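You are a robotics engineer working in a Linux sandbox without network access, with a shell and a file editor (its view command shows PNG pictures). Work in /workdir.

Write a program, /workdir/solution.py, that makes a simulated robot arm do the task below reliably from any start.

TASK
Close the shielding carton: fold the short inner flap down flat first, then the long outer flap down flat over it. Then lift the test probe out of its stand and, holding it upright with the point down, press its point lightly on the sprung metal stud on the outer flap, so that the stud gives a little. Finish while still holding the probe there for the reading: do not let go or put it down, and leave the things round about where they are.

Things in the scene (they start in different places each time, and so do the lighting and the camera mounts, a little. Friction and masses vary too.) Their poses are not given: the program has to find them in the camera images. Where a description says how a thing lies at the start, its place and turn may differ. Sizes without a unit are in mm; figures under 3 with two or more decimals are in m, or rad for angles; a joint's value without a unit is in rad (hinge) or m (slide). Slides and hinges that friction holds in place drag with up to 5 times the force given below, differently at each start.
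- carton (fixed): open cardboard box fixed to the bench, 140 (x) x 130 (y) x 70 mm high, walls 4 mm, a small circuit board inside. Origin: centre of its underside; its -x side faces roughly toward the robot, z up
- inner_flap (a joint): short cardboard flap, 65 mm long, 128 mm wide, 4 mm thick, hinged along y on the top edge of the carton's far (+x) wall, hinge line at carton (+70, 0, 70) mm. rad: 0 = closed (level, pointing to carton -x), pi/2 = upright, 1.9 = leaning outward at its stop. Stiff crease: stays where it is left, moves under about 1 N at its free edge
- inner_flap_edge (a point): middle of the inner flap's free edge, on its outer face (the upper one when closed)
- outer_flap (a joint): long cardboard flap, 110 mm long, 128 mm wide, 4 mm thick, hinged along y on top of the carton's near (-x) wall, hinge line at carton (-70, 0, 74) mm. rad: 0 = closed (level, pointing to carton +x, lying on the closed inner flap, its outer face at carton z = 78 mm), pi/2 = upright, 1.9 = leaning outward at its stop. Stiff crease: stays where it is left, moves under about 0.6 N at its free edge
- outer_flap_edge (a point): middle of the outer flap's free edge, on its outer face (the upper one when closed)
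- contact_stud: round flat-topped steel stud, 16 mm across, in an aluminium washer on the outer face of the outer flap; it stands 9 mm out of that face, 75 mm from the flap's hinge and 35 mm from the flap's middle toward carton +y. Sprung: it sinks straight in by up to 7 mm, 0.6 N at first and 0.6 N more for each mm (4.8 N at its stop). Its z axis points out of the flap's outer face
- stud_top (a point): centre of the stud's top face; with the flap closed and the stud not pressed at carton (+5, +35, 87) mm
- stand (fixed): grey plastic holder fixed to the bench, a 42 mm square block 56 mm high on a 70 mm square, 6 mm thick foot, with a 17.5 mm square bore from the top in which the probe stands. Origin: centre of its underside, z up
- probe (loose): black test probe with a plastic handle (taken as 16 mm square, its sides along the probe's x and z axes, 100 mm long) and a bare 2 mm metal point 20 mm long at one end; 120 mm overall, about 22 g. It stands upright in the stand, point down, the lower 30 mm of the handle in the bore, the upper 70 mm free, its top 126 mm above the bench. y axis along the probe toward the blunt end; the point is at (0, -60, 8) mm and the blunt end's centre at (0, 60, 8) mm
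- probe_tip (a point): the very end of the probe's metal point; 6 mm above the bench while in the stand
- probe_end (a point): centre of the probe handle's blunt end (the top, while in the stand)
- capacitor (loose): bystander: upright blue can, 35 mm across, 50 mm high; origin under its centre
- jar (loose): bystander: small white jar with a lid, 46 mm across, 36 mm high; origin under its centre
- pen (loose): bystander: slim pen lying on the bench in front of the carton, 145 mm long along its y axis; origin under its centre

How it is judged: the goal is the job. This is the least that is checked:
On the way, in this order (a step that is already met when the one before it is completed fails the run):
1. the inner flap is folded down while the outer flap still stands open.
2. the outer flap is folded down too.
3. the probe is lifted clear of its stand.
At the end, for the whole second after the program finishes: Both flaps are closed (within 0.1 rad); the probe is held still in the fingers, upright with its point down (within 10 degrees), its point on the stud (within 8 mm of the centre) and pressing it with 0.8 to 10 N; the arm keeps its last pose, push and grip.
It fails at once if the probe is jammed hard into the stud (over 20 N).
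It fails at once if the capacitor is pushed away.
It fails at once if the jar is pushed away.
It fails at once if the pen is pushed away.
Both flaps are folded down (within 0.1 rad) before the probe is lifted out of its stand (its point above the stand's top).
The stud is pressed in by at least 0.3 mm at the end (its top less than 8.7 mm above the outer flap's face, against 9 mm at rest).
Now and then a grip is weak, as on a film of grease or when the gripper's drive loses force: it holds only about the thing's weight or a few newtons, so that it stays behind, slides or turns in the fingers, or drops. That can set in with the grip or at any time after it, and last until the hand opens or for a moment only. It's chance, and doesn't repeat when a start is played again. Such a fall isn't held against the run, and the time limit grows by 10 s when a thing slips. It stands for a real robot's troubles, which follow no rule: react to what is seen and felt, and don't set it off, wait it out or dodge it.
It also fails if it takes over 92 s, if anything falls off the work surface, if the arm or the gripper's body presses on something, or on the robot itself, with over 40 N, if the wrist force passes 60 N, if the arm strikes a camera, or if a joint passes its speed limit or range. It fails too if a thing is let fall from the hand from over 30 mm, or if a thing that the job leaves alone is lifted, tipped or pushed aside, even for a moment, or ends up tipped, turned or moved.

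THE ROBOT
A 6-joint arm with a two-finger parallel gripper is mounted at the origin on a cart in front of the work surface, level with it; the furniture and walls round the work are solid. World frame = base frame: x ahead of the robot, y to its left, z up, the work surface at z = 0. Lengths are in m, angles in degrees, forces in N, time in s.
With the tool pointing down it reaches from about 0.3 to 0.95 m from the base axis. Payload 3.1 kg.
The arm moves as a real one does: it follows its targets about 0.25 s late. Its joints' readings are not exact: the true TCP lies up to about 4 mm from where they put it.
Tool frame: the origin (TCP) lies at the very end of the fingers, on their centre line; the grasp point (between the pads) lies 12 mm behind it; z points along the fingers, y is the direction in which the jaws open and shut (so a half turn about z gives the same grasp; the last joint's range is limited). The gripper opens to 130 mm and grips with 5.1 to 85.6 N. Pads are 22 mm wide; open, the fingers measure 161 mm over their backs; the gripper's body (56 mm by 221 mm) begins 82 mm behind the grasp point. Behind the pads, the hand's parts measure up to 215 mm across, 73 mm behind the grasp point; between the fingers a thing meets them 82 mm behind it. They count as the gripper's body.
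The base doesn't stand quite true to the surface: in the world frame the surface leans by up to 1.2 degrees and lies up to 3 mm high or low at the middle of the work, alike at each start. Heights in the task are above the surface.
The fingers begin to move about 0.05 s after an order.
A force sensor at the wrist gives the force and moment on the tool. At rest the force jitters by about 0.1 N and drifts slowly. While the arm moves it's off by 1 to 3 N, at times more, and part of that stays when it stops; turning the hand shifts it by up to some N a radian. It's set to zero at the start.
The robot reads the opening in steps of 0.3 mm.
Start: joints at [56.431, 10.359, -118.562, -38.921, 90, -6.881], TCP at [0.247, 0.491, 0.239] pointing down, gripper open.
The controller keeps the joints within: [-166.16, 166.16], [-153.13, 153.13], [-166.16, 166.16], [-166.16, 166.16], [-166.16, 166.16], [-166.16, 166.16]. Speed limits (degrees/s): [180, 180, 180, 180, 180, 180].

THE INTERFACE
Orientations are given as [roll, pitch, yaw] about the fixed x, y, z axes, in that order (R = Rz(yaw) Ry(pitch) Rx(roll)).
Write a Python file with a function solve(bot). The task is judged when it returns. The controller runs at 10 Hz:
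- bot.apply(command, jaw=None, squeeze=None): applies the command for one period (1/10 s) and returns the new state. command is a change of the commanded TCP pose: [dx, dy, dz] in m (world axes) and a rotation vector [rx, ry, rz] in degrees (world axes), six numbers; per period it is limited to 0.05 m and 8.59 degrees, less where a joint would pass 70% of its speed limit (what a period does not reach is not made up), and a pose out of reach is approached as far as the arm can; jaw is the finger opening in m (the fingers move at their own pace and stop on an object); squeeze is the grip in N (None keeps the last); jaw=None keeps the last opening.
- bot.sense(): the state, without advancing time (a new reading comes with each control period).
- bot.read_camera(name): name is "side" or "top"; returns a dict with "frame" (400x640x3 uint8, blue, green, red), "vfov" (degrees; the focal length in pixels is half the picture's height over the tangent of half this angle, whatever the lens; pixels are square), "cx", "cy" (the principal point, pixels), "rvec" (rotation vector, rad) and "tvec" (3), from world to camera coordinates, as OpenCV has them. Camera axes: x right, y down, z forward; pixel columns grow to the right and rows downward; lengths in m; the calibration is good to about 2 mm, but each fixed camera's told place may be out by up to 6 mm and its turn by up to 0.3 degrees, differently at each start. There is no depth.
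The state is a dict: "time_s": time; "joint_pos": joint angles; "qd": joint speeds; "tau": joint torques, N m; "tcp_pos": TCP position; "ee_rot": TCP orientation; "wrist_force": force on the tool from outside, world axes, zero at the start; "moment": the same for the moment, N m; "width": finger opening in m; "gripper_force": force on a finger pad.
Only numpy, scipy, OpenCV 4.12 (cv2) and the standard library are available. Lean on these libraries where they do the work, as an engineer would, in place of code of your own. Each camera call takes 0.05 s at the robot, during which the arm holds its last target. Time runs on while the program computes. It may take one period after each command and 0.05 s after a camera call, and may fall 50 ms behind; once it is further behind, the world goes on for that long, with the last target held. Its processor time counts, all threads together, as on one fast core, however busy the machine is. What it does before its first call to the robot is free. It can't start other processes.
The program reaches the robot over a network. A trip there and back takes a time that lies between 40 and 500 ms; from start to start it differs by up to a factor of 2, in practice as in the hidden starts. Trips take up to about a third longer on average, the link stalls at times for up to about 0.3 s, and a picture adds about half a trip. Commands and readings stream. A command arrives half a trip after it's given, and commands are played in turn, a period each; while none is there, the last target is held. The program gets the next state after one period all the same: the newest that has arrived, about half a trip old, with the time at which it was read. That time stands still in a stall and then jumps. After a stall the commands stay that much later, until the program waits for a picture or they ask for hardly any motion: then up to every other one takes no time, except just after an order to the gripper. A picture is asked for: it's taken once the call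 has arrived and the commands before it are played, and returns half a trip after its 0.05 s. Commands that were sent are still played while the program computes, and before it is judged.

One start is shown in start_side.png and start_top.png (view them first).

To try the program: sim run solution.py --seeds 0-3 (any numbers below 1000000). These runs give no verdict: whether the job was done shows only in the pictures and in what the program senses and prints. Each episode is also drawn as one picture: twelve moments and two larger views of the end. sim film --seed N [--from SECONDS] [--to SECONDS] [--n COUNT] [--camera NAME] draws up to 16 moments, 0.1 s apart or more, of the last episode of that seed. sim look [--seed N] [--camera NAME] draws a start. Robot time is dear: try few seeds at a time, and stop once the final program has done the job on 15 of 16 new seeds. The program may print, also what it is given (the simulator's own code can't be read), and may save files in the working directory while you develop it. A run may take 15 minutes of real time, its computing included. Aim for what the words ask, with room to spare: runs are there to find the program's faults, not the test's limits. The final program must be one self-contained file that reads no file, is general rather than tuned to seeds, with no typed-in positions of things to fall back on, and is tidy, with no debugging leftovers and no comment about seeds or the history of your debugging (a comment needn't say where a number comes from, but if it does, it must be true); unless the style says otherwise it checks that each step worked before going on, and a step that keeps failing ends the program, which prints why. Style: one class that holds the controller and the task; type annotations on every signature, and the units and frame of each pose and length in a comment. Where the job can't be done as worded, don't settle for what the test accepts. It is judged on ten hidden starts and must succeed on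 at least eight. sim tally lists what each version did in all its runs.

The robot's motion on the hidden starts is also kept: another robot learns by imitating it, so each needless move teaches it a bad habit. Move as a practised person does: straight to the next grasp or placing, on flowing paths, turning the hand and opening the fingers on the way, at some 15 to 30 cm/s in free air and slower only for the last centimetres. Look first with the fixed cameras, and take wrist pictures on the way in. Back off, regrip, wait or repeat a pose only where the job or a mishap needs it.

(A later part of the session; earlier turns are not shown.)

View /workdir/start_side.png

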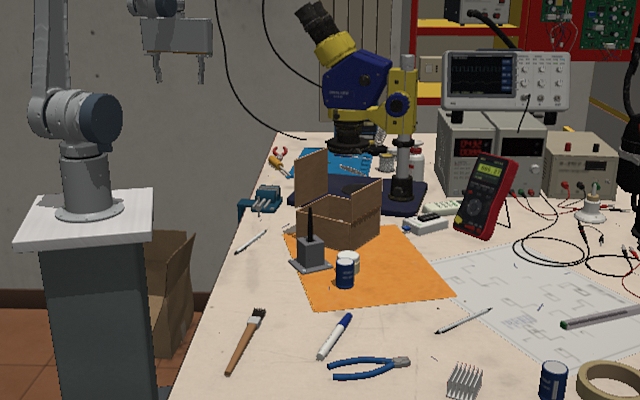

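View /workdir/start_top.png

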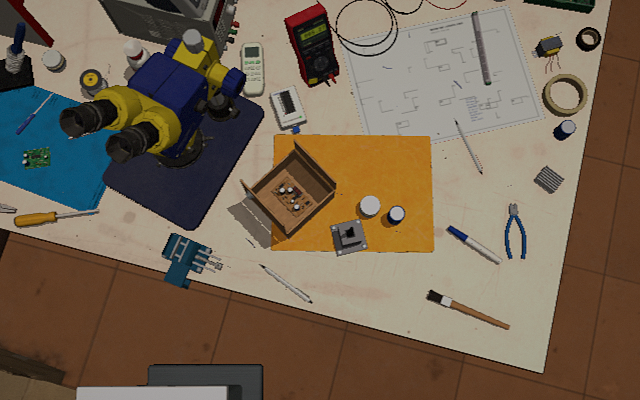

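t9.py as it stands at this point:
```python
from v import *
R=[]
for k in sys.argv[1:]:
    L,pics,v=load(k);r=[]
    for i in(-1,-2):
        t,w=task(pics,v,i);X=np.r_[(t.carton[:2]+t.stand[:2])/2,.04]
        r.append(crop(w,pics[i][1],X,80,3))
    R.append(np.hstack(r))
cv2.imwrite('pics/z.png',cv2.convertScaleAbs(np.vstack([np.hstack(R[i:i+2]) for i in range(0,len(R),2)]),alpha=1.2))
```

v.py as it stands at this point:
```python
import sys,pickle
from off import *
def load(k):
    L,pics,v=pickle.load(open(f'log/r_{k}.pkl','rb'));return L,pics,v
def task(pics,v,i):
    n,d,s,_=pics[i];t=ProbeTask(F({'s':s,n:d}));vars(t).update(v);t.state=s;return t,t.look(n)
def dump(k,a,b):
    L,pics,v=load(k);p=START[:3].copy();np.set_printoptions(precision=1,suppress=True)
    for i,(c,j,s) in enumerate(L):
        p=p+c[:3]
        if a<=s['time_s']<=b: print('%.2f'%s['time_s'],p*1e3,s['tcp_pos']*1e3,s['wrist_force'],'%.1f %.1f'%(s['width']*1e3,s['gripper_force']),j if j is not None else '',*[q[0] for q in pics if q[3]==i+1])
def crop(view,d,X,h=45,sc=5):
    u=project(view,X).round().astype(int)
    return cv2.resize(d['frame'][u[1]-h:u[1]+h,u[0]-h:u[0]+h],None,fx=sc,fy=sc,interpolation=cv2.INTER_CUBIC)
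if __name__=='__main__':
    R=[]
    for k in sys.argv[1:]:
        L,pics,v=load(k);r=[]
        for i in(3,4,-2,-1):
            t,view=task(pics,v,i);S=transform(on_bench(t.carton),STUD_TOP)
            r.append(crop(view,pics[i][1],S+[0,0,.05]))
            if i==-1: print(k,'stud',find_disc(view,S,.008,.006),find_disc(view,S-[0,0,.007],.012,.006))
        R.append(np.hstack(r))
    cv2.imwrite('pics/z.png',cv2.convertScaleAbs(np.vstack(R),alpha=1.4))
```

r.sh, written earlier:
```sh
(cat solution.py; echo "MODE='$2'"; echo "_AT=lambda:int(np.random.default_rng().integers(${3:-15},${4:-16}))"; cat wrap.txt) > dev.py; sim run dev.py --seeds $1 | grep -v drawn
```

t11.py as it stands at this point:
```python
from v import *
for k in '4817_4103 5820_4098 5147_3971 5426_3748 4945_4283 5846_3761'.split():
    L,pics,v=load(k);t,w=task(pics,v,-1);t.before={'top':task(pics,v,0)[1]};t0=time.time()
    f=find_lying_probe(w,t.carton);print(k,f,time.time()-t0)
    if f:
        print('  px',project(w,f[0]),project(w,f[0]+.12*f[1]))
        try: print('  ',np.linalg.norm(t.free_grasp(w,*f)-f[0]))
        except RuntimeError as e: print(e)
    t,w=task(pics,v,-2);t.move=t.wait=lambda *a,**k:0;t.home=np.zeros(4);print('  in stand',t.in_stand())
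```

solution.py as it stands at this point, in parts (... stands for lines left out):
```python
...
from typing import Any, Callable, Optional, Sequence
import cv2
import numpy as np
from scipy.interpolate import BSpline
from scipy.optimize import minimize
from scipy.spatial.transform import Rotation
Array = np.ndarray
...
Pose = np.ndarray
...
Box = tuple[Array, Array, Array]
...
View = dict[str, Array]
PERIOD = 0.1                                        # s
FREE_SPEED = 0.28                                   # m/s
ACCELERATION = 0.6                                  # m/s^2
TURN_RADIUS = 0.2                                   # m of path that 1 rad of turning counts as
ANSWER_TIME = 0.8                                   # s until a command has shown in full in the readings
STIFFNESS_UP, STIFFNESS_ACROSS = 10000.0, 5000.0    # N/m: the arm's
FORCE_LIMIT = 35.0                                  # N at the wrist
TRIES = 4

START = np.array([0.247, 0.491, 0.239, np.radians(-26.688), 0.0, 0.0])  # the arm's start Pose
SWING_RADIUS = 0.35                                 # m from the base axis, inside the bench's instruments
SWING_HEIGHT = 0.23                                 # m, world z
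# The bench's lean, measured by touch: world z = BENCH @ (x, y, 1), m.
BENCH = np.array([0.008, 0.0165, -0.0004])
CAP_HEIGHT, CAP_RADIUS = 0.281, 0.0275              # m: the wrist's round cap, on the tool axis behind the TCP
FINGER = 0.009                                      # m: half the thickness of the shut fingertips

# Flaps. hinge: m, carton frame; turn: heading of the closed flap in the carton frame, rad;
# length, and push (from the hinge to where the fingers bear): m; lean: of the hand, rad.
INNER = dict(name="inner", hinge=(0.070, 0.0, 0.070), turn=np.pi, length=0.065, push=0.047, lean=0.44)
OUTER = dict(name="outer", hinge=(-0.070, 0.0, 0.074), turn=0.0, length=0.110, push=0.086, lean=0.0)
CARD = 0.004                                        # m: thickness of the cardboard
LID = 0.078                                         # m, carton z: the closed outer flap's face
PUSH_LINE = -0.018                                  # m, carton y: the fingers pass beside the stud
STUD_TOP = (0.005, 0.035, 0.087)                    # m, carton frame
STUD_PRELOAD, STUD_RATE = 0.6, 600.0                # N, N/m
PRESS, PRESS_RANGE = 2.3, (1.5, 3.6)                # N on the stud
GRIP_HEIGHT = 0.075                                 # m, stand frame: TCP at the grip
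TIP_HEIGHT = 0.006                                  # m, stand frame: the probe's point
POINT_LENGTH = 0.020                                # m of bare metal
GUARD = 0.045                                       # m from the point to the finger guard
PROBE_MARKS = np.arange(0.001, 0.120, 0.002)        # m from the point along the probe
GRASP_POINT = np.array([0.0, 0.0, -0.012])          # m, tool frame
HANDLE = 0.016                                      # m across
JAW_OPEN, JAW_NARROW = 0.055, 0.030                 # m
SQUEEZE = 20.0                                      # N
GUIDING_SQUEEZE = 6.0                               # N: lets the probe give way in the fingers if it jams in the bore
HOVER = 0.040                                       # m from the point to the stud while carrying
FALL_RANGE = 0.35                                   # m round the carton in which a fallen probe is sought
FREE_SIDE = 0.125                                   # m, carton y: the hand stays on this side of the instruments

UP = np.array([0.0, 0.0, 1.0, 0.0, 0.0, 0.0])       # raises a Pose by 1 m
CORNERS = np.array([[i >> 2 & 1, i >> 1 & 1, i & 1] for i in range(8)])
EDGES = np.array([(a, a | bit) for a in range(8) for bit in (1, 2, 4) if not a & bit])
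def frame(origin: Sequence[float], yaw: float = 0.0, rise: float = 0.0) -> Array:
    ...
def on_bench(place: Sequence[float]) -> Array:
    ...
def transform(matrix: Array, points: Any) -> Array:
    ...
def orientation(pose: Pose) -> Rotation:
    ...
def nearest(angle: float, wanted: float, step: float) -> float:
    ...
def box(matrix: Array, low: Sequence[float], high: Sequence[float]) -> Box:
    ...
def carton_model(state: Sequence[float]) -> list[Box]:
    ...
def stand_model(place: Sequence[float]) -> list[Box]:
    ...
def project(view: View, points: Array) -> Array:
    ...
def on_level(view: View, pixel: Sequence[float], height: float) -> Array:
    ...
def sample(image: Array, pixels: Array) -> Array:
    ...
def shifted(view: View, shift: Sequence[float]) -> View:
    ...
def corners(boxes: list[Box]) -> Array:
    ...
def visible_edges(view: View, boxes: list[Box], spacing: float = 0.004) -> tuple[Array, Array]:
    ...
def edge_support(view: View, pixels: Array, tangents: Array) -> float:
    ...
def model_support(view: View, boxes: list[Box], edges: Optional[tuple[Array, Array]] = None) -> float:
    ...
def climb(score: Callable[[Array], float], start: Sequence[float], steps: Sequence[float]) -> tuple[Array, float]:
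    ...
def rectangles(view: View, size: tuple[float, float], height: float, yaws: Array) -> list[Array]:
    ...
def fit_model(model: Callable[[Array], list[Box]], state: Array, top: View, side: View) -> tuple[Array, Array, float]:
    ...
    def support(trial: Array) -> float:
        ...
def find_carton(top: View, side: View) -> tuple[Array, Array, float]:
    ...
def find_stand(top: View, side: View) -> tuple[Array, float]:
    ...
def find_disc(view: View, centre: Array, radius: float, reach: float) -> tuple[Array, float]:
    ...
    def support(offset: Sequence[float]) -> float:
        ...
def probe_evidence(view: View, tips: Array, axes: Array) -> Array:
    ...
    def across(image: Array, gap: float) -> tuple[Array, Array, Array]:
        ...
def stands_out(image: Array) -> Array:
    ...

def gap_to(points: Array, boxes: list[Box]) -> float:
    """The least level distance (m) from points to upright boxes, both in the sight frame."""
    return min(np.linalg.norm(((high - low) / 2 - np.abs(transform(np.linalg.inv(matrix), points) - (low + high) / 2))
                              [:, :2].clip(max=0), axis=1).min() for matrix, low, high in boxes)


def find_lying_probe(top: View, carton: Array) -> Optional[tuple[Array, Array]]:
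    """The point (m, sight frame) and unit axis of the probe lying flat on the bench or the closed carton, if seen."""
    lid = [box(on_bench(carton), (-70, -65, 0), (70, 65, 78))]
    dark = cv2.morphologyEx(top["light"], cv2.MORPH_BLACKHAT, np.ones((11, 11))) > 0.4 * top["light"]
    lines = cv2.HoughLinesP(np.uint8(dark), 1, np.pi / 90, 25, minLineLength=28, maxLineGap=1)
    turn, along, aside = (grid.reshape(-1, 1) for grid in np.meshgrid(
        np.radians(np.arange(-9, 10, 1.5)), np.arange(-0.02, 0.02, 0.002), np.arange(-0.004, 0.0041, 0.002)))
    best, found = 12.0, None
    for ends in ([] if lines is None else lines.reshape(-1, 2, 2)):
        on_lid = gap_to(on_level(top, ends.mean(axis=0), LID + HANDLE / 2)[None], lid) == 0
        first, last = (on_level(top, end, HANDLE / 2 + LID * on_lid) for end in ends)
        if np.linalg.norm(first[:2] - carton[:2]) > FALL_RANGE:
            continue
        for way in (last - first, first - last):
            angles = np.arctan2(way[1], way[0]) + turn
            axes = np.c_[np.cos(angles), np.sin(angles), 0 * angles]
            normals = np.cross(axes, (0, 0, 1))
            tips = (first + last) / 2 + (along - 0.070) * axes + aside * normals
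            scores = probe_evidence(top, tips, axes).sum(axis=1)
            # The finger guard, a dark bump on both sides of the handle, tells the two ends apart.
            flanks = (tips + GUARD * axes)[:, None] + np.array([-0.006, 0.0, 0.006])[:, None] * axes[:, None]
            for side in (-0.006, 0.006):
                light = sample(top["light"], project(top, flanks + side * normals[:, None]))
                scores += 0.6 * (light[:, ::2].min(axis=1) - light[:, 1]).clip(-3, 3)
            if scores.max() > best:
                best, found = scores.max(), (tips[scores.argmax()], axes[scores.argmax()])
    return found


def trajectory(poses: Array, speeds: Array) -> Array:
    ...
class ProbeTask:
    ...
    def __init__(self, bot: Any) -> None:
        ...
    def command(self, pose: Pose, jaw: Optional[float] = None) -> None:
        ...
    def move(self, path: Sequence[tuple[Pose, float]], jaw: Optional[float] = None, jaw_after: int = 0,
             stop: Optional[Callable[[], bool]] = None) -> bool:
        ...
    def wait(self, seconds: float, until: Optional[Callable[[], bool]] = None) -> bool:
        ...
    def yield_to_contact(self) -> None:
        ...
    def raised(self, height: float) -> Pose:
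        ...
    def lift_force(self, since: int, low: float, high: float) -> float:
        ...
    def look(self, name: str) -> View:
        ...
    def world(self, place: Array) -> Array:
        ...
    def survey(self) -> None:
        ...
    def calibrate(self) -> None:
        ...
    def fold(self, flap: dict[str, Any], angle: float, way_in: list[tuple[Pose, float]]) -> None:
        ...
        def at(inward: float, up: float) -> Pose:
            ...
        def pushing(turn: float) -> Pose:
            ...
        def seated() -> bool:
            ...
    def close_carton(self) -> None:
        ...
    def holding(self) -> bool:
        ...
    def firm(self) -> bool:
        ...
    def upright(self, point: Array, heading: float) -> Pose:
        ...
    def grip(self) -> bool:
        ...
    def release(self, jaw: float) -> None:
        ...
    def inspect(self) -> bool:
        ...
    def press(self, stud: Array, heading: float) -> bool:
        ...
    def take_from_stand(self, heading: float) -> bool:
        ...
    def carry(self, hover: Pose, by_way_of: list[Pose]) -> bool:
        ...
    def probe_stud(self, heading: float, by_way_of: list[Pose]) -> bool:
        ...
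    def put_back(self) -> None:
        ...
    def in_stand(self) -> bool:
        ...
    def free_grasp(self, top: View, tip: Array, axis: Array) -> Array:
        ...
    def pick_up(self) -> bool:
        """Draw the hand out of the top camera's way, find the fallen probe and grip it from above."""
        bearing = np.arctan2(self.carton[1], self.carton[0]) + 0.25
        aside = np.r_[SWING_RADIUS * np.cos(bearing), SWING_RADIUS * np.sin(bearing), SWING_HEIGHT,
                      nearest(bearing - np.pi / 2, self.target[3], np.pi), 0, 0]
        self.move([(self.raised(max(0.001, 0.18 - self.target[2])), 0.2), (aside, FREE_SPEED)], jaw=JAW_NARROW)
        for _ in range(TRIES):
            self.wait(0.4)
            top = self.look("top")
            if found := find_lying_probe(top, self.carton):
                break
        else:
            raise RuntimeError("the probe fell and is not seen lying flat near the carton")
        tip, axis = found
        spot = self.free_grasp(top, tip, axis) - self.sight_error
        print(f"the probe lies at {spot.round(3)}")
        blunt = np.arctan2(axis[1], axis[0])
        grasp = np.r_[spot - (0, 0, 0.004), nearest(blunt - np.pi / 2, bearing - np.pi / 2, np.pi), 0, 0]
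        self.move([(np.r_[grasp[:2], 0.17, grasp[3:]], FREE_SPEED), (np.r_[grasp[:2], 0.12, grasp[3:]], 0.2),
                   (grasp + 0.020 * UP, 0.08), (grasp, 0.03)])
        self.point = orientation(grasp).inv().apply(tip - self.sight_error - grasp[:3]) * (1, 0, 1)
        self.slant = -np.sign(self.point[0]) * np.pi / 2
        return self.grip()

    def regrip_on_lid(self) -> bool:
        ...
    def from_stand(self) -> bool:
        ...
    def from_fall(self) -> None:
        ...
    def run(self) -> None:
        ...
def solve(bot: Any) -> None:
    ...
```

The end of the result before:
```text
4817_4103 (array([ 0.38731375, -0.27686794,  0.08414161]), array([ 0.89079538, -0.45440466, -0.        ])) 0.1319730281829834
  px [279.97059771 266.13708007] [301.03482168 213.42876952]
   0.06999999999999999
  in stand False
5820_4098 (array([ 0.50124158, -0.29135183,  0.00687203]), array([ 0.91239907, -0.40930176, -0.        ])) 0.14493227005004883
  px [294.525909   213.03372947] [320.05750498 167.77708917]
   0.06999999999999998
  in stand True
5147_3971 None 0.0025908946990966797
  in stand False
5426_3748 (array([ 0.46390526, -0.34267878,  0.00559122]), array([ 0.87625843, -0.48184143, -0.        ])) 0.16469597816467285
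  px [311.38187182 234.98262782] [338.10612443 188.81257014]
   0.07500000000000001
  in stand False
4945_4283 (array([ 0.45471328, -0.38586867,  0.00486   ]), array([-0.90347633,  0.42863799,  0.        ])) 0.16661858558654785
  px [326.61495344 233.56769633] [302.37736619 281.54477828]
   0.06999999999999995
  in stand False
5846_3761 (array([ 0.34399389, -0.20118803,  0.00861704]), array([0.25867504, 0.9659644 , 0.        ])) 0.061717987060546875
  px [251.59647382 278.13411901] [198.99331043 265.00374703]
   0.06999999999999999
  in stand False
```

```bash
cd /workdir; python3 - <<'E'
s=open('solution.py').read()
s=s.replace('''def find_lying_probe(top: View, carton: Array) ->''','''def silhouette(view: View, boxes: list[Box]) -> Array:
    """Mask of the pixels that the boxes' convex hull covers."""
    hull = cv2.convexHull(np.int32(project(view, corners(boxes)).round()))
    return cv2.fillConvexPoly(np.zeros(view["light"].shape, np.uint8), hull, 1) > 0


def find_lying_probe(top: View, before: View, carton: Array, stand: Array) ->''')
s=s.replace('''    lid = [box(on_bench(carton), (-70, -65, 0), (70, 65, 78))]
    dark = cv2.morphologyEx(top["light"], cv2.MORPH_BLACKHAT, np.ones((11, 11))) > 0.4 * top["light"]
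    lines = cv2.HoughLinesP(np.uint8(dark), 1, np.pi / 90, 25, minLineLength=28, maxLineGap=1)
''','''    lid = [box(on_bench(carton), (-67, -62, 78), (67, 62, 78))]
    walls = [box(on_bench(carton), (-72, -67, 0), (72, 67, 78))]
    black = np.median(before["light"][silhouette(before, [box(on_bench(stand), (-3, -3, 70), (3, 3, 80))])])
    fresh = silhouette(top, lid) | (~silhouette(top, walls) & (top["light"] < before["light"] - 1.5))
    thin = cv2.morphologyEx(top["light"], cv2.MORPH_BLACKHAT, np.ones((11, 11))) > 2.0
    lines = cv2.HoughLinesP(np.uint8(fresh & thin & (top["light"] < black + 1.8)), 1, np.pi / 90, 20,
                            minLineLength=25, maxLineGap=2)
''').replace("find_lying_probe(top, self.carton)",'find_lying_probe(top, self.before["top"], self.carton, self.stand)')
open('solution.py','w').write(s)
E
sed -i "s/find_lying_probe(w,t.carton)/find_lying_probe(w,t.before['top'],t.carton,t.stand)/" t11.py; python3 t11.py;  bash r.sh 10-12 drop 16 20 | grep -v -E "carton|flap|printed"
```

```text
4817_4103 None 0.0067768096923828125
  in stand False
5820_4098 None 0.002125263214111328
  in stand True
5147_3971 (array([ 0.38445342, -0.39517842,  0.0056415 ]), array([0.02816364, 0.99960333, 0.        ])) 0.06177043914794922
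  px [326.51136643 261.8373291 ] [272.63449066 261.92072187]
   0.06999999999999997
  in stand False
5426_3748 (array([ 0.4647623 , -0.34318007,  0.00556342]), array([ 0.87883347, -0.47712863, -0.        ])) 0.04140663146972656
  px [311.61686388 234.60285351] [338.08213147 188.30705   ]
   0.075
  in stand False
4945_4283 (array([ 0.45540749, -0.3863957 ,  0.00492339]), array([-0.90542153,  0.42451366,  0.        ])) 0.060529232025146484
  px [326.85594661 233.26277441] [302.84328104 281.34426307]
   0.06999999999999995
  in stand False
5846_3761 None 0.0026574134826660156
  in stand False
seed 10: ran (25.34 s, 0.41 s of it while the program computed)
  peaks (forces smoothed over 0.04 s; joint_speed as a share of its limit): {'wrist_N': 9.6, 'joint_speed': 0.31}
    top camera off by [2.7 2.9] mm (0.58)
    grip: 16.3 mm, 19.8 N, -1.4 N sideways
    the grip did not hold: taking the probe afresh
    EMULATED DROP 19
    grip: 16.6 mm, 19.9 N, +5.0 N sideways
    probe in the fingers: slid +0 mm, turned +0 deg (12.8)
    2.3 N on the stud, 2.8 mm down
    done: the probe is held on the stud
    log 5147_3972 t=22.9
seed 11: ran (21.92 s, 0.35 s of it while the program computed)
  peaks (forces smoothed over 0.04 s; joint_speed as a share of its limit): {'wrist_N': 7.92, 'joint_speed': 0.32}
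    top camera off by [-4.7  0.9] mm (0.65)
    grip: 16.3 mm, 19.9 N, -1.2 N sideways
    EMULATED DROP 19
    the probe has fallen
    stopped: the probe fell where the fingers have no room to take it
    log 5426_3747 t=19.9
seed 12: ran (27.92 s, 0.28 s of it while the program computed)
  peaks (forces smoothed over 0.04 s; joint_speed as a share of its limit): {'wrist_N': 11.73, 'joint_speed': 0.31}
    top camera off by [1.8 3.7] mm (0.66)
    grip: 16.3 mm, 20.0 N, +0.9 N sideways
    EMULATED DROP 17
    the probe has fallen
    log 4955_4285 t=25.8
3 run
```

```bash
cd /workdir; python3 t9.py 5426_3747 4955_4285; python3 -c "
from v import *
dump('5147_3972',14.8,16.6)"
```

View /workdir/pics/z.png

```text
14.82 [ 443.3 -401.7   72.5] [ 443.4 -401.4   71.2] [ 1.4 -0.3 -0.2] 18.3 0.8 
14.94 [ 443.3 -401.7   72.5] [ 443.4 -401.4   71.1] [ 1.1 -0.5  0.1] 18.6 0.8 
15.02 [ 443.3 -401.7   72.5] [ 443.8 -401.5   71.4] [ 7.2 -3.  -1.4] 16.9 5.9 
15.14 [ 443.3 -401.7   72.5] [ 443.8 -401.5   71.5] [ 7.3 -3.9 -0.8] 16.9 6.0 
15.25 [ 443.3 -401.7   72.5] [ 443.8 -401.5   71.5] [ 7.3 -3.5 -1. ] 16.9 6.0 
15.35 [ 443.3 -401.7   72.5] [ 443.8 -401.5   71.5] [ 7.3 -3.6 -0.8] 16.9 6.0 0.055
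15.43 [ 443.3 -401.7   72.5] [ 443.8 -401.5   71.5] [ 7.2 -3.8 -0.9] 16.9 6.0 
15.51 [ 443.3 -401.7   72.5] [ 443.8 -401.5   71.5] [ 7.2 -3.6 -0.8] 16.9 6.0 
15.65 [ 443.3 -401.7   72.5] [ 443.1 -401.3   71. ] [-0.8  0.9 -0.1] 20.2 0.0 
15.74 [ 443.3 -401.7   72.5] [ 442.6 -401.2   70.7] [-0.1 -0.2  0.1] 42.4 0.0 
15.83 [ 443.3 -401.7   72.5] [ 442.7 -401.1   70.6] [ 0.4 -0.3 -0.1] 53.2 0.0 
15.89 [ 443.3 -401.7   71.5] [ 442.6 -401.    70.6] [ 0.  -0.3 -0.5] 54.6 0.0 
16.04 [ 443.3 -401.7   71.5] [ 442.7 -401.    71.1] [-0.  -0.4  0. ] 54.8 0.0 
16.14 [ 443.3 -401.7   71.5] [ 442.7 -401.1   71.4] [-0.1 -0.2 -0.1] 55.1 0.0 
16.25 [ 443.3 -401.7   71.5] [ 442.8 -401.1   71.6] [ 0.1 -0.3 -0. ] 55.1 0.0 0.0
16.33 [ 443.3 -401.7   71.5] [ 442.8 -401.1   71.6] [ 0.3 -0.3 -0.2] 55.1 0.0 
16.43 [ 443.3 -401.7   71.5] [ 442.8 -401.1   71.6] [ 0.  -0.1  0.1] 55.1 0.0 0.03
16.54 [ 443.3 -401.7   71.5] [ 442.8 -401.1   71.6] [-0.2 -0.  -0.2] 52.9 0.0
```

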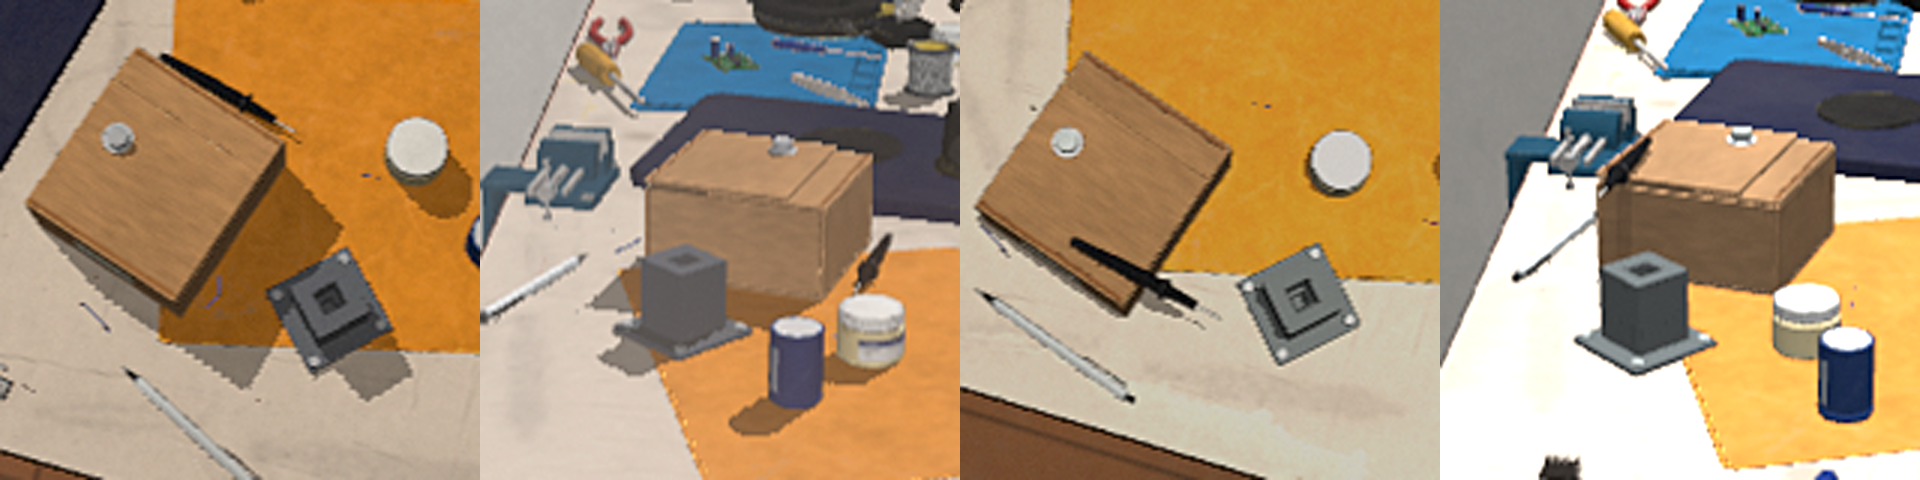

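```bash
cd /workdir; python3 - <<'E'
s=open('solution.py').read()
s=s.replace('''    walls = [box(on_bench(carton), (-72, -67, 0), (72, 67, 78))]
''','').replace('''(~silhouette(top, walls) & (top["light"] < before["light"] - 1.5))''','''(top["light"] < before["light"] - 1.5)''').replace("(-67, -62, 78), (67, 62, 78)","(-69, -64, 78), (69, 64, 78)")
s=s.replace("gap_to(on_level(top, ends.mean(axis=0), LID + HANDLE / 2)[None], lid) == 0","gap_to(np.linspace(*(on_level(top, end, LID + HANDLE / 2) for end in ends)), lid) == 0")
s=s.replace("0.281, 0.0275","0.284, 0.0275").replace("0.055, 0.030","0.055, 0.028")
open('solution.py','w').write(s)
E
sed -i "s/5846_3761'/5846_3761 5426_3747 4955_4285'/" t11.py; python3 t11.py | grep -v stand;  bash r.sh 14-17 drop 15 19 | grep -v -E "carton \[|flap|printed"
```

```text
4817_4103 None 0.0030803680419921875
5820_4098 None 0.001791238784790039
5147_3971 (array([ 0.38445841, -0.39500133,  0.00534352]), array([0.02816364, 0.99960333, 0.        ])) 0.04037761688232422
  px [326.43088643 261.84974901] [272.56507293 261.93311711]
   0.06999999999999997
5426_3748 (array([ 0.4647623 , -0.34318007,  0.00556342]), array([ 0.87883347, -0.47712863, -0.        ])) 0.04184103012084961
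  px [311.61686388 234.60285351] [338.08213147 188.30705   ]
   0.075
4945_4283 (array([ 0.45540749, -0.3863957 ,  0.00492339]), array([-0.90542153,  0.42451366,  0.        ])) 0.0605778694152832
  px [326.85594661 233.26277441] [302.84328104 281.34426307]
   0.06999999999999995
5846_3761 None 0.0024726390838623047
5426_3747 (array([ 0.58782655, -0.34953609,  0.00781465]), array([0.5077291 , 0.86151678, 0.        ])) 0.06235337257385254
  px [315.43838175 180.13003838] [270.21283117 153.39923236]
the probe fell where the fingers have no room to take it
4955_4285 (array([ 0.39149097, -0.37006625,  0.08361671]), array([0.47249581, 0.88133292, 0.        ])) 0.08226490020751953
  px [318.62597889 257.70298995] [269.58719881 229.99273207]
   0.06999999999999997
seed 14: ran (28.4 s, 0.62 s of it while the program computed)
  peaks (forces smoothed over 0.04 s; joint_speed as a share of its limit): {'wrist_N': 48.46, 'joint_speed': 0.34}
    top camera off by [0.3 8.5] mm (0.54)
    grip: 16.3 mm, 20.0 N, -0.1 N sideways
    EMULATED DROP 15
    the probe has fallen
    the probe lies at [ 0.526 -0.363  0.006]
    stopped: the hand ran into something
    log 5383_4166 t=26.2
seed 15: ran (44.87 s, 0.55 s of it while the program computed)
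  peaks (forces smoothed over 0.04 s; joint_speed as a share of its limit): {'wrist_N': 16.22, 'joint_speed': 0.37}
    top camera off by [2.1 3.4] mm (0.62)
    grip: 16.3 mm, 20.0 N, -0.9 N sideways
    EMULATED DROP 16
    the probe has fallen
    the probe lies at [ 0.55  -0.433  0.005]
    grip: 16.3 mm, 19.9 N, +0.1 N sideways
    grip: 16.3 mm, 19.9 N, +0.1 N sideways
    probe in the fingers: slid -2 mm, turned -6 deg (10.4)
    1.4 N on the stud, 2.8 mm down
    2.3 N on the stud, 4.3 mm down
    done: the probe is held on the stud
    log 5459_4247 t=42.6
seed 16: stopped at 92.01 s: out of time (92.01 s, 0.92 s of it while the program computed)
  peaks (forces smoothed over 0.04 s; joint_speed as a share of its limit): {'wrist_N': 15.13, 'joint_speed': 0.4}
    top camera off by [-0.8 -3.3] mm (0.66)
    grip: 16.3 mm, 20.0 N, -0.4 N sideways
    EMULATED DROP 17
    the probe has fallen
    the probe lies at [ 0.57  -0.38   0.006]
    grip: 16.3 mm, 20.0 N, -0.4 N sideways
    grip: 16.3 mm, 20.0 N, +0.2 N sideways
    probe in the fingers: slid +7 mm, turned +6 deg (11.8)
    0.1 N on the stud, 2.8 mm down
    0.1 N on the stud, 5.8 mm down
    0.0 N on the stud, 8.8 mm down
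    0.1 N on the stud, 11.8 mm down
    grip: 16.3 mm, 20.0 N, +1.5 N sideways
    probe in the fingers: slid +7 mm, turned +16 deg (11.4)
    0.2 N on the stud, 2.8 mm down
    0.1 N on the stud, 5.8 mm down
    0.2 N on the stud, 8.8 mm down
    0.3 N on the stud, 11.8 mm down
    grip: 16.3 mm, 20.0 N, -0.1 N sideways
    probe in the fingers: slid +3 mm, turned +14 deg (10.4)
    0.1 N on the stud, 2.8 mm down
    0.1 N on the stud, 5.8 mm down
    0.1 N on the stud, 8.8 mm down
    0.1 N on the stud, 11.8 mm down
seed 17: ran (28.32 s, 0.34 s of it while the program computed)
  peaks (forces smoothed over 0.04 s; joint_speed as a share of its limit): {'wrist_N': 11.85, 'joint_speed': 0.32}
    top camera off by [-3.8  3.6] mm (0.62)
    grip: 16.3 mm, 20.0 N, -0.6 N sideways
    EMULATED DROP 16
    the probe has fallen
    stopped: the probe fell and is not seen lying flat near the carton
    log 5079_3922 t=26.0
4 run
```

```bash
cd /workdir; ls -t pics | head -4; ls -t log | head -4; python3 t9.py 5383_4166 5079_3922; python3 -c "
from v import *
dump('5383_4166',24.3,27)"; sim film --seed 16 --from 26 --to 46 --n 16 --camera side
```

View /workdir/pics/z.png

```text
film_36_17.png
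film_36_16.png
film_36_15.png
film_36_14.png
r_5459_4247.pkl
r_5079_3922.pkl
r_5383_4166.pkl
r_5147_3972.pkl
24.38 [ 486.6 -300.3  175.6] [ 430.3 -207.3  199.3] [-0.8  1.7  0.2] 28.0 0.0 
24.48 [ 497.5 -317.8  170.1] [ 440.6 -224.1  195.2] [-0.2  2.1  0.3] 28.0 0.0 
24.58 [ 507.9 -334.7  164. ] [ 452.8 -243.9  190.2] [ 0.1  1.2 -0.2] 28.0 0.0 
24.67 [ 516.3 -348.3  158.1] [ 462.1 -259.1  186.2] [0.1 0.4 0.2] 28.0 0.0 
24.78 [ 522.1 -357.7  152.7] [ 475.  -280.2  180.4] [ 0.   1.2 -0.2] 28.0 0.0 
24.88 [ 525.2 -362.8  147.5] [ 486.3 -298.2  175.4] [0.3 1.1 0.4] 28.0 0.0 
24.98 [ 525.7 -363.5  142.1] [ 497.2 -315.8  170.2] [1.2 1.6 0. ] 28.0 0.0 
25.08 [ 525.7 -363.5  131.5] [ 506.6 -331.3  164.3] [ 1.5  1.5 -0.7] 28.0 0.0 
25.18 [ 525.7 -363.5  115.1] [ 513.6 -343.1  158.9] [1.1 0.7 0.3] 28.0 0.0 
25.28 [ 525.7 -363.5   97. ] [ 519.  -352.6  152.2] [ 1.1  0.8 -0.7] 28.0 0.0 
25.39 [ 525.7 -363.5   81.1] [ 522.4 -358.2  145.8] [ 0.3  0.4 -0.6] 28.0 0.0 
25.45 [ 525.7 -363.5   66.9] [ 523.7 -360.   141.6] [0.9 0.3 0.3] 28.0 0.0 
25.58 [ 525.7 -363.5   54.5] [ 526.9 -363.5  128.8] [0.1 0.6 0.6] 28.0 0.0 
25.65 [ 525.7 -363.5   43.5] [ 527.2 -364.   119.3] [-0.3  1.3  0.4] 28.0 0.0 
25.78 [ 525.7 -363.5   33.9] [ 527.5 -364.4   98.6] [-0.1  1.5 -0.2] 28.0 0.0 
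25.88 [ 525.7 -363.5   25.7] [ 527.5 -364.5   84.7] [0.5 1.  0.1] 28.0 0.0 
25.98 [ 525.7 -363.5   18.7] [ 534.3 -371.5   81.3] [-4.4  8.3 42.1] 28.0 19.6 
26.08 [ 531.1 -368.5   58.1] [ 533.7 -378.2   72.3] [-10.3 -18.6  19.9] 28.0 0.4 
26.16 [ 533.7 -378.2   72.3] [ 525.4 -365.4   48.6] [-1.1  2.9 -5.6] 28.0 0.0  side top
picture: /workdir/pics/part_0_16.png
```

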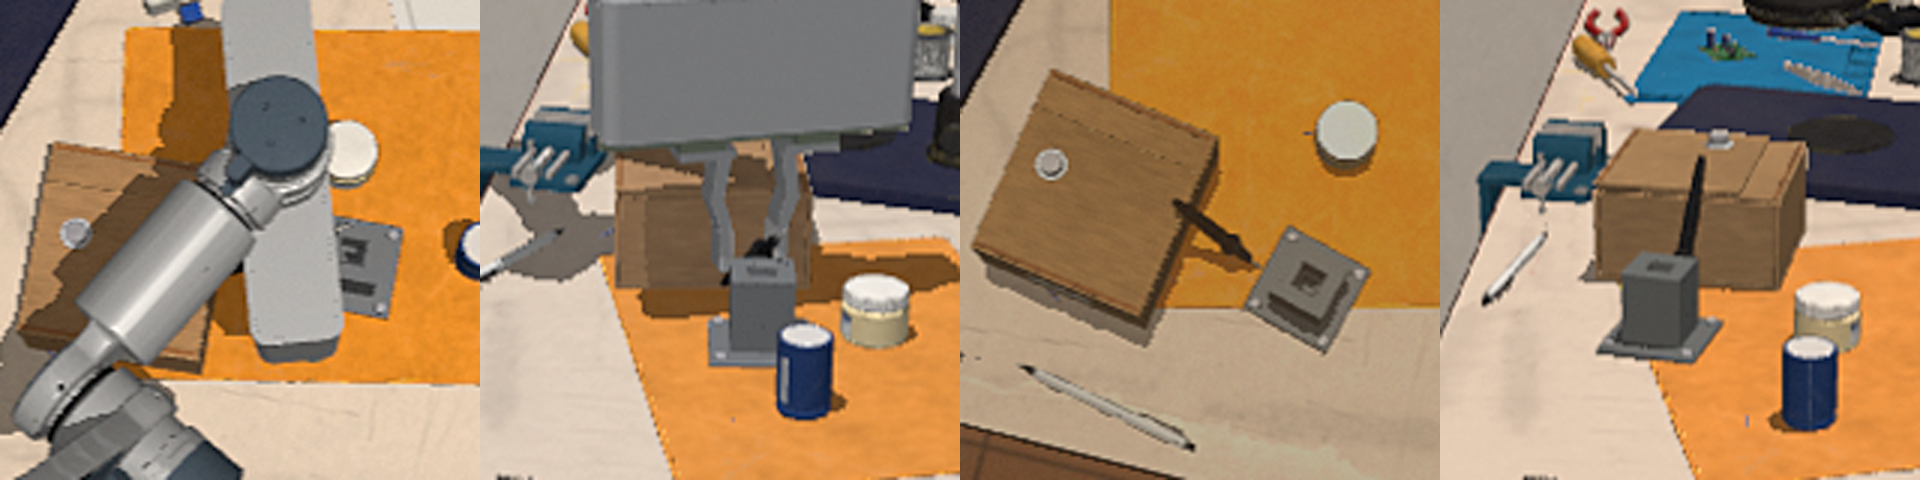

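View /workdir/pics/part_0_16.png

```bash
cd /workdir; cat > t12.py <<'E'
from v import *
r=[]
for k,i,X in(('5383_4166',-3,None),('5383_4166',-4,None),('5459_4247',-3,1),('5459_4247',-2,1)):
    L,pics,v=load(k);t,w=task(pics,v,i);print([p[0] for p in pics])
    r.append(crop(w,pics[i][1],np.r_[(t.carton[:2]+t.stand[:2])/2,.04] if X is None else t.state['tcp_pos']-[0,0,.03],60,4))
cv2.imwrite('pics/z.png',cv2.convertScaleAbs(np.hstack(r),alpha=1.3))
E
python3 t12.py
```

View /workdir/pics/z.png

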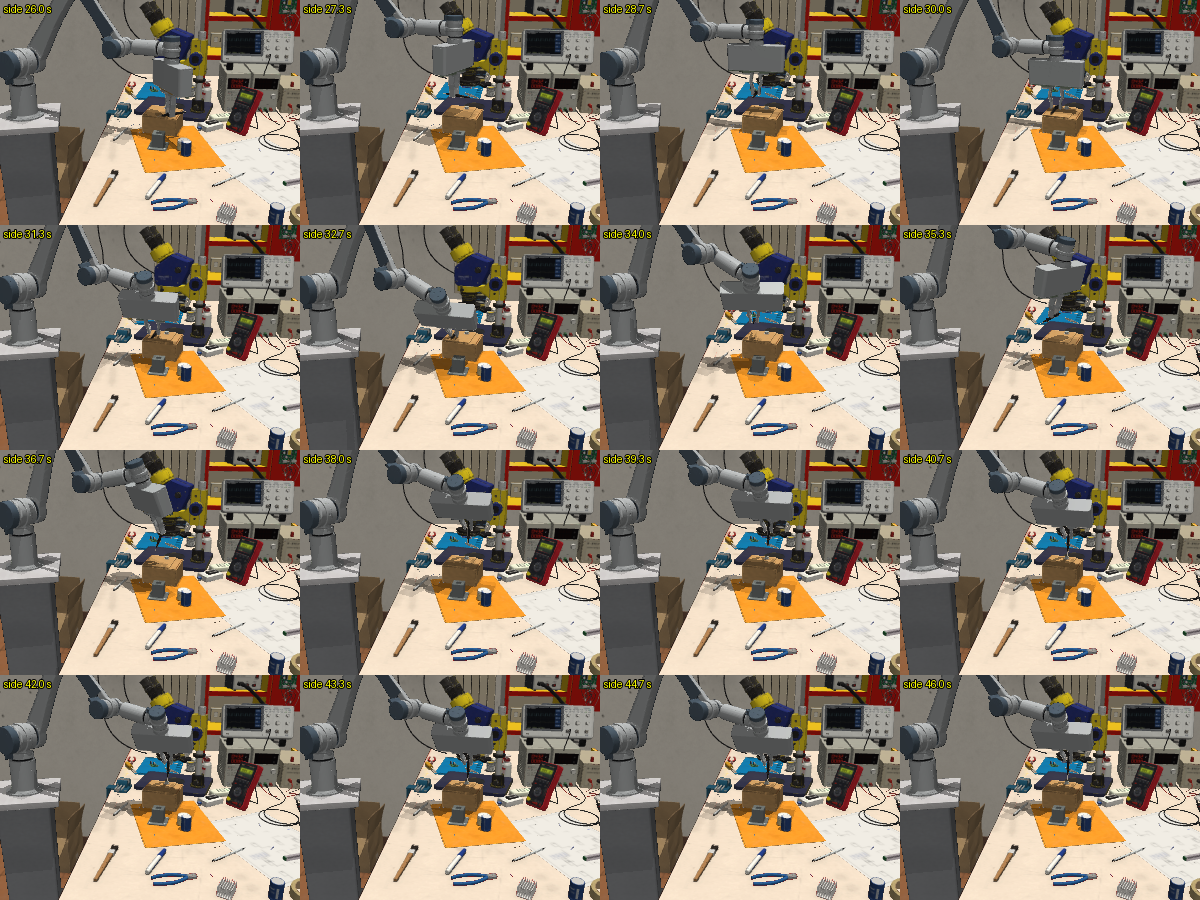

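```text
['top', 'side', 'top', 'side', 'top', 'side', 'top']
['top', 'side', 'top', 'side', 'top', 'side', 'top']
['top', 'side', 'top', 'side', 'top', 'side', 'side', 'top']
['top', 'side', 'top', 'side', 'top', 'side', 'side', 'top']
```

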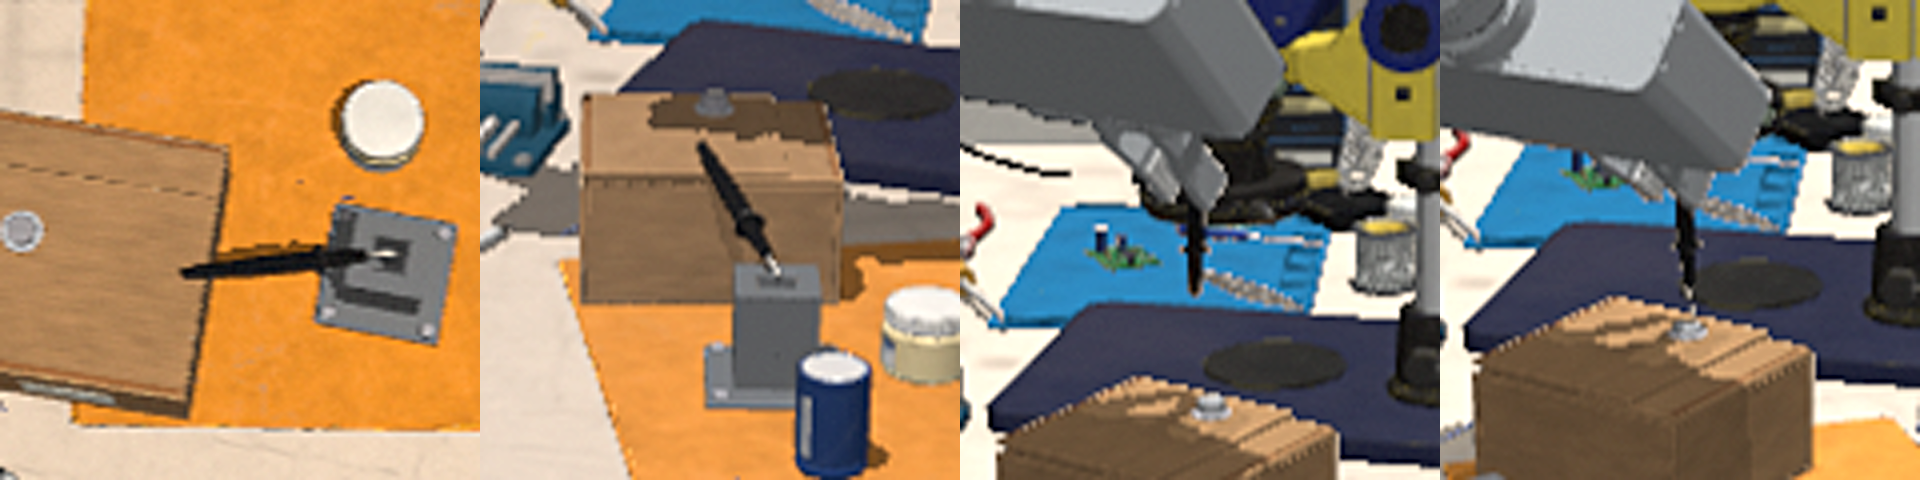

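```bash
cd /workdir; cat > t13.py <<'E'
from v import *
L,pics,v=load('5459_4247');r=[]
for i in(-3,-2):
    t,w=task(pics,v,i);s=t.state;H=Rotation.from_euler('xyz',s['ee_rot'],degrees=True)
    sl=np.sign(t.slant)*np.pi/4;pt=orientation(np.r_[0,0,0,0,0,sl]).inv().apply([0,np.sign(sl)*.002,-.08])
    X=s['tcp_pos']+t.sight_error;print(s['tcp_pos'],START[:3]+sum(l[0][:3] for l in L[:pics[i][3]]),s['qd'].round(1),s['joint_pos'].round(),t.point,t.slant,pt,t.carton)
    im=crop(w,pics[i][1],X-[0,0,.06],45,8);u0=project(w,X-[0,0,.06]).round()
    for P in (X,X+H.apply(pt),transform(on_bench(t.carton),STUD_TOP)):
        q=(project(w,P)-u0+45.5)*8;cv2.drawMarker(im,tuple(q.astype(int).tolist()),(0,0,255),0,16,1)
    r.append(im)
cv2.imwrite('pics/z.png',cv2.convertScaleAbs(np.hstack(r),alpha=1.4))
E
python3 t13.py
```

View /workdir/pics/z.png

```text
[ 0.57107898 -0.28792921  0.2074761 ] [ 0.57262649 -0.2876582   0.20648267] [-0.1  0.9  3.6  8.8  4.3 -8.7] [ -49.   26. -121.  -60.  134.  -85.] [-0.06146676  0.          0.0495566 ] 0.8901179185171081 [-5.51543289e-02 -9.40914013e-18  5.79827561e-02] [ 0.54586955 -0.30016152 -0.88888214  1.70488945  1.67766163]
[ 0.57330988 -0.28674647  0.16072319] [ 0.573279   -0.28712847  0.16113707] [-0.  0.  0.  0. -0. -0.] [ -50.   33. -124.  -68.  141.  -89.] [-0.06146676  0.          0.0495566 ] 0.8901179185171081 [-5.51543289e-02 -9.40914013e-18  5.79827561e-02] [ 0.54586955 -0.30016152 -0.88888214  1.70488945  1.67766163]
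```

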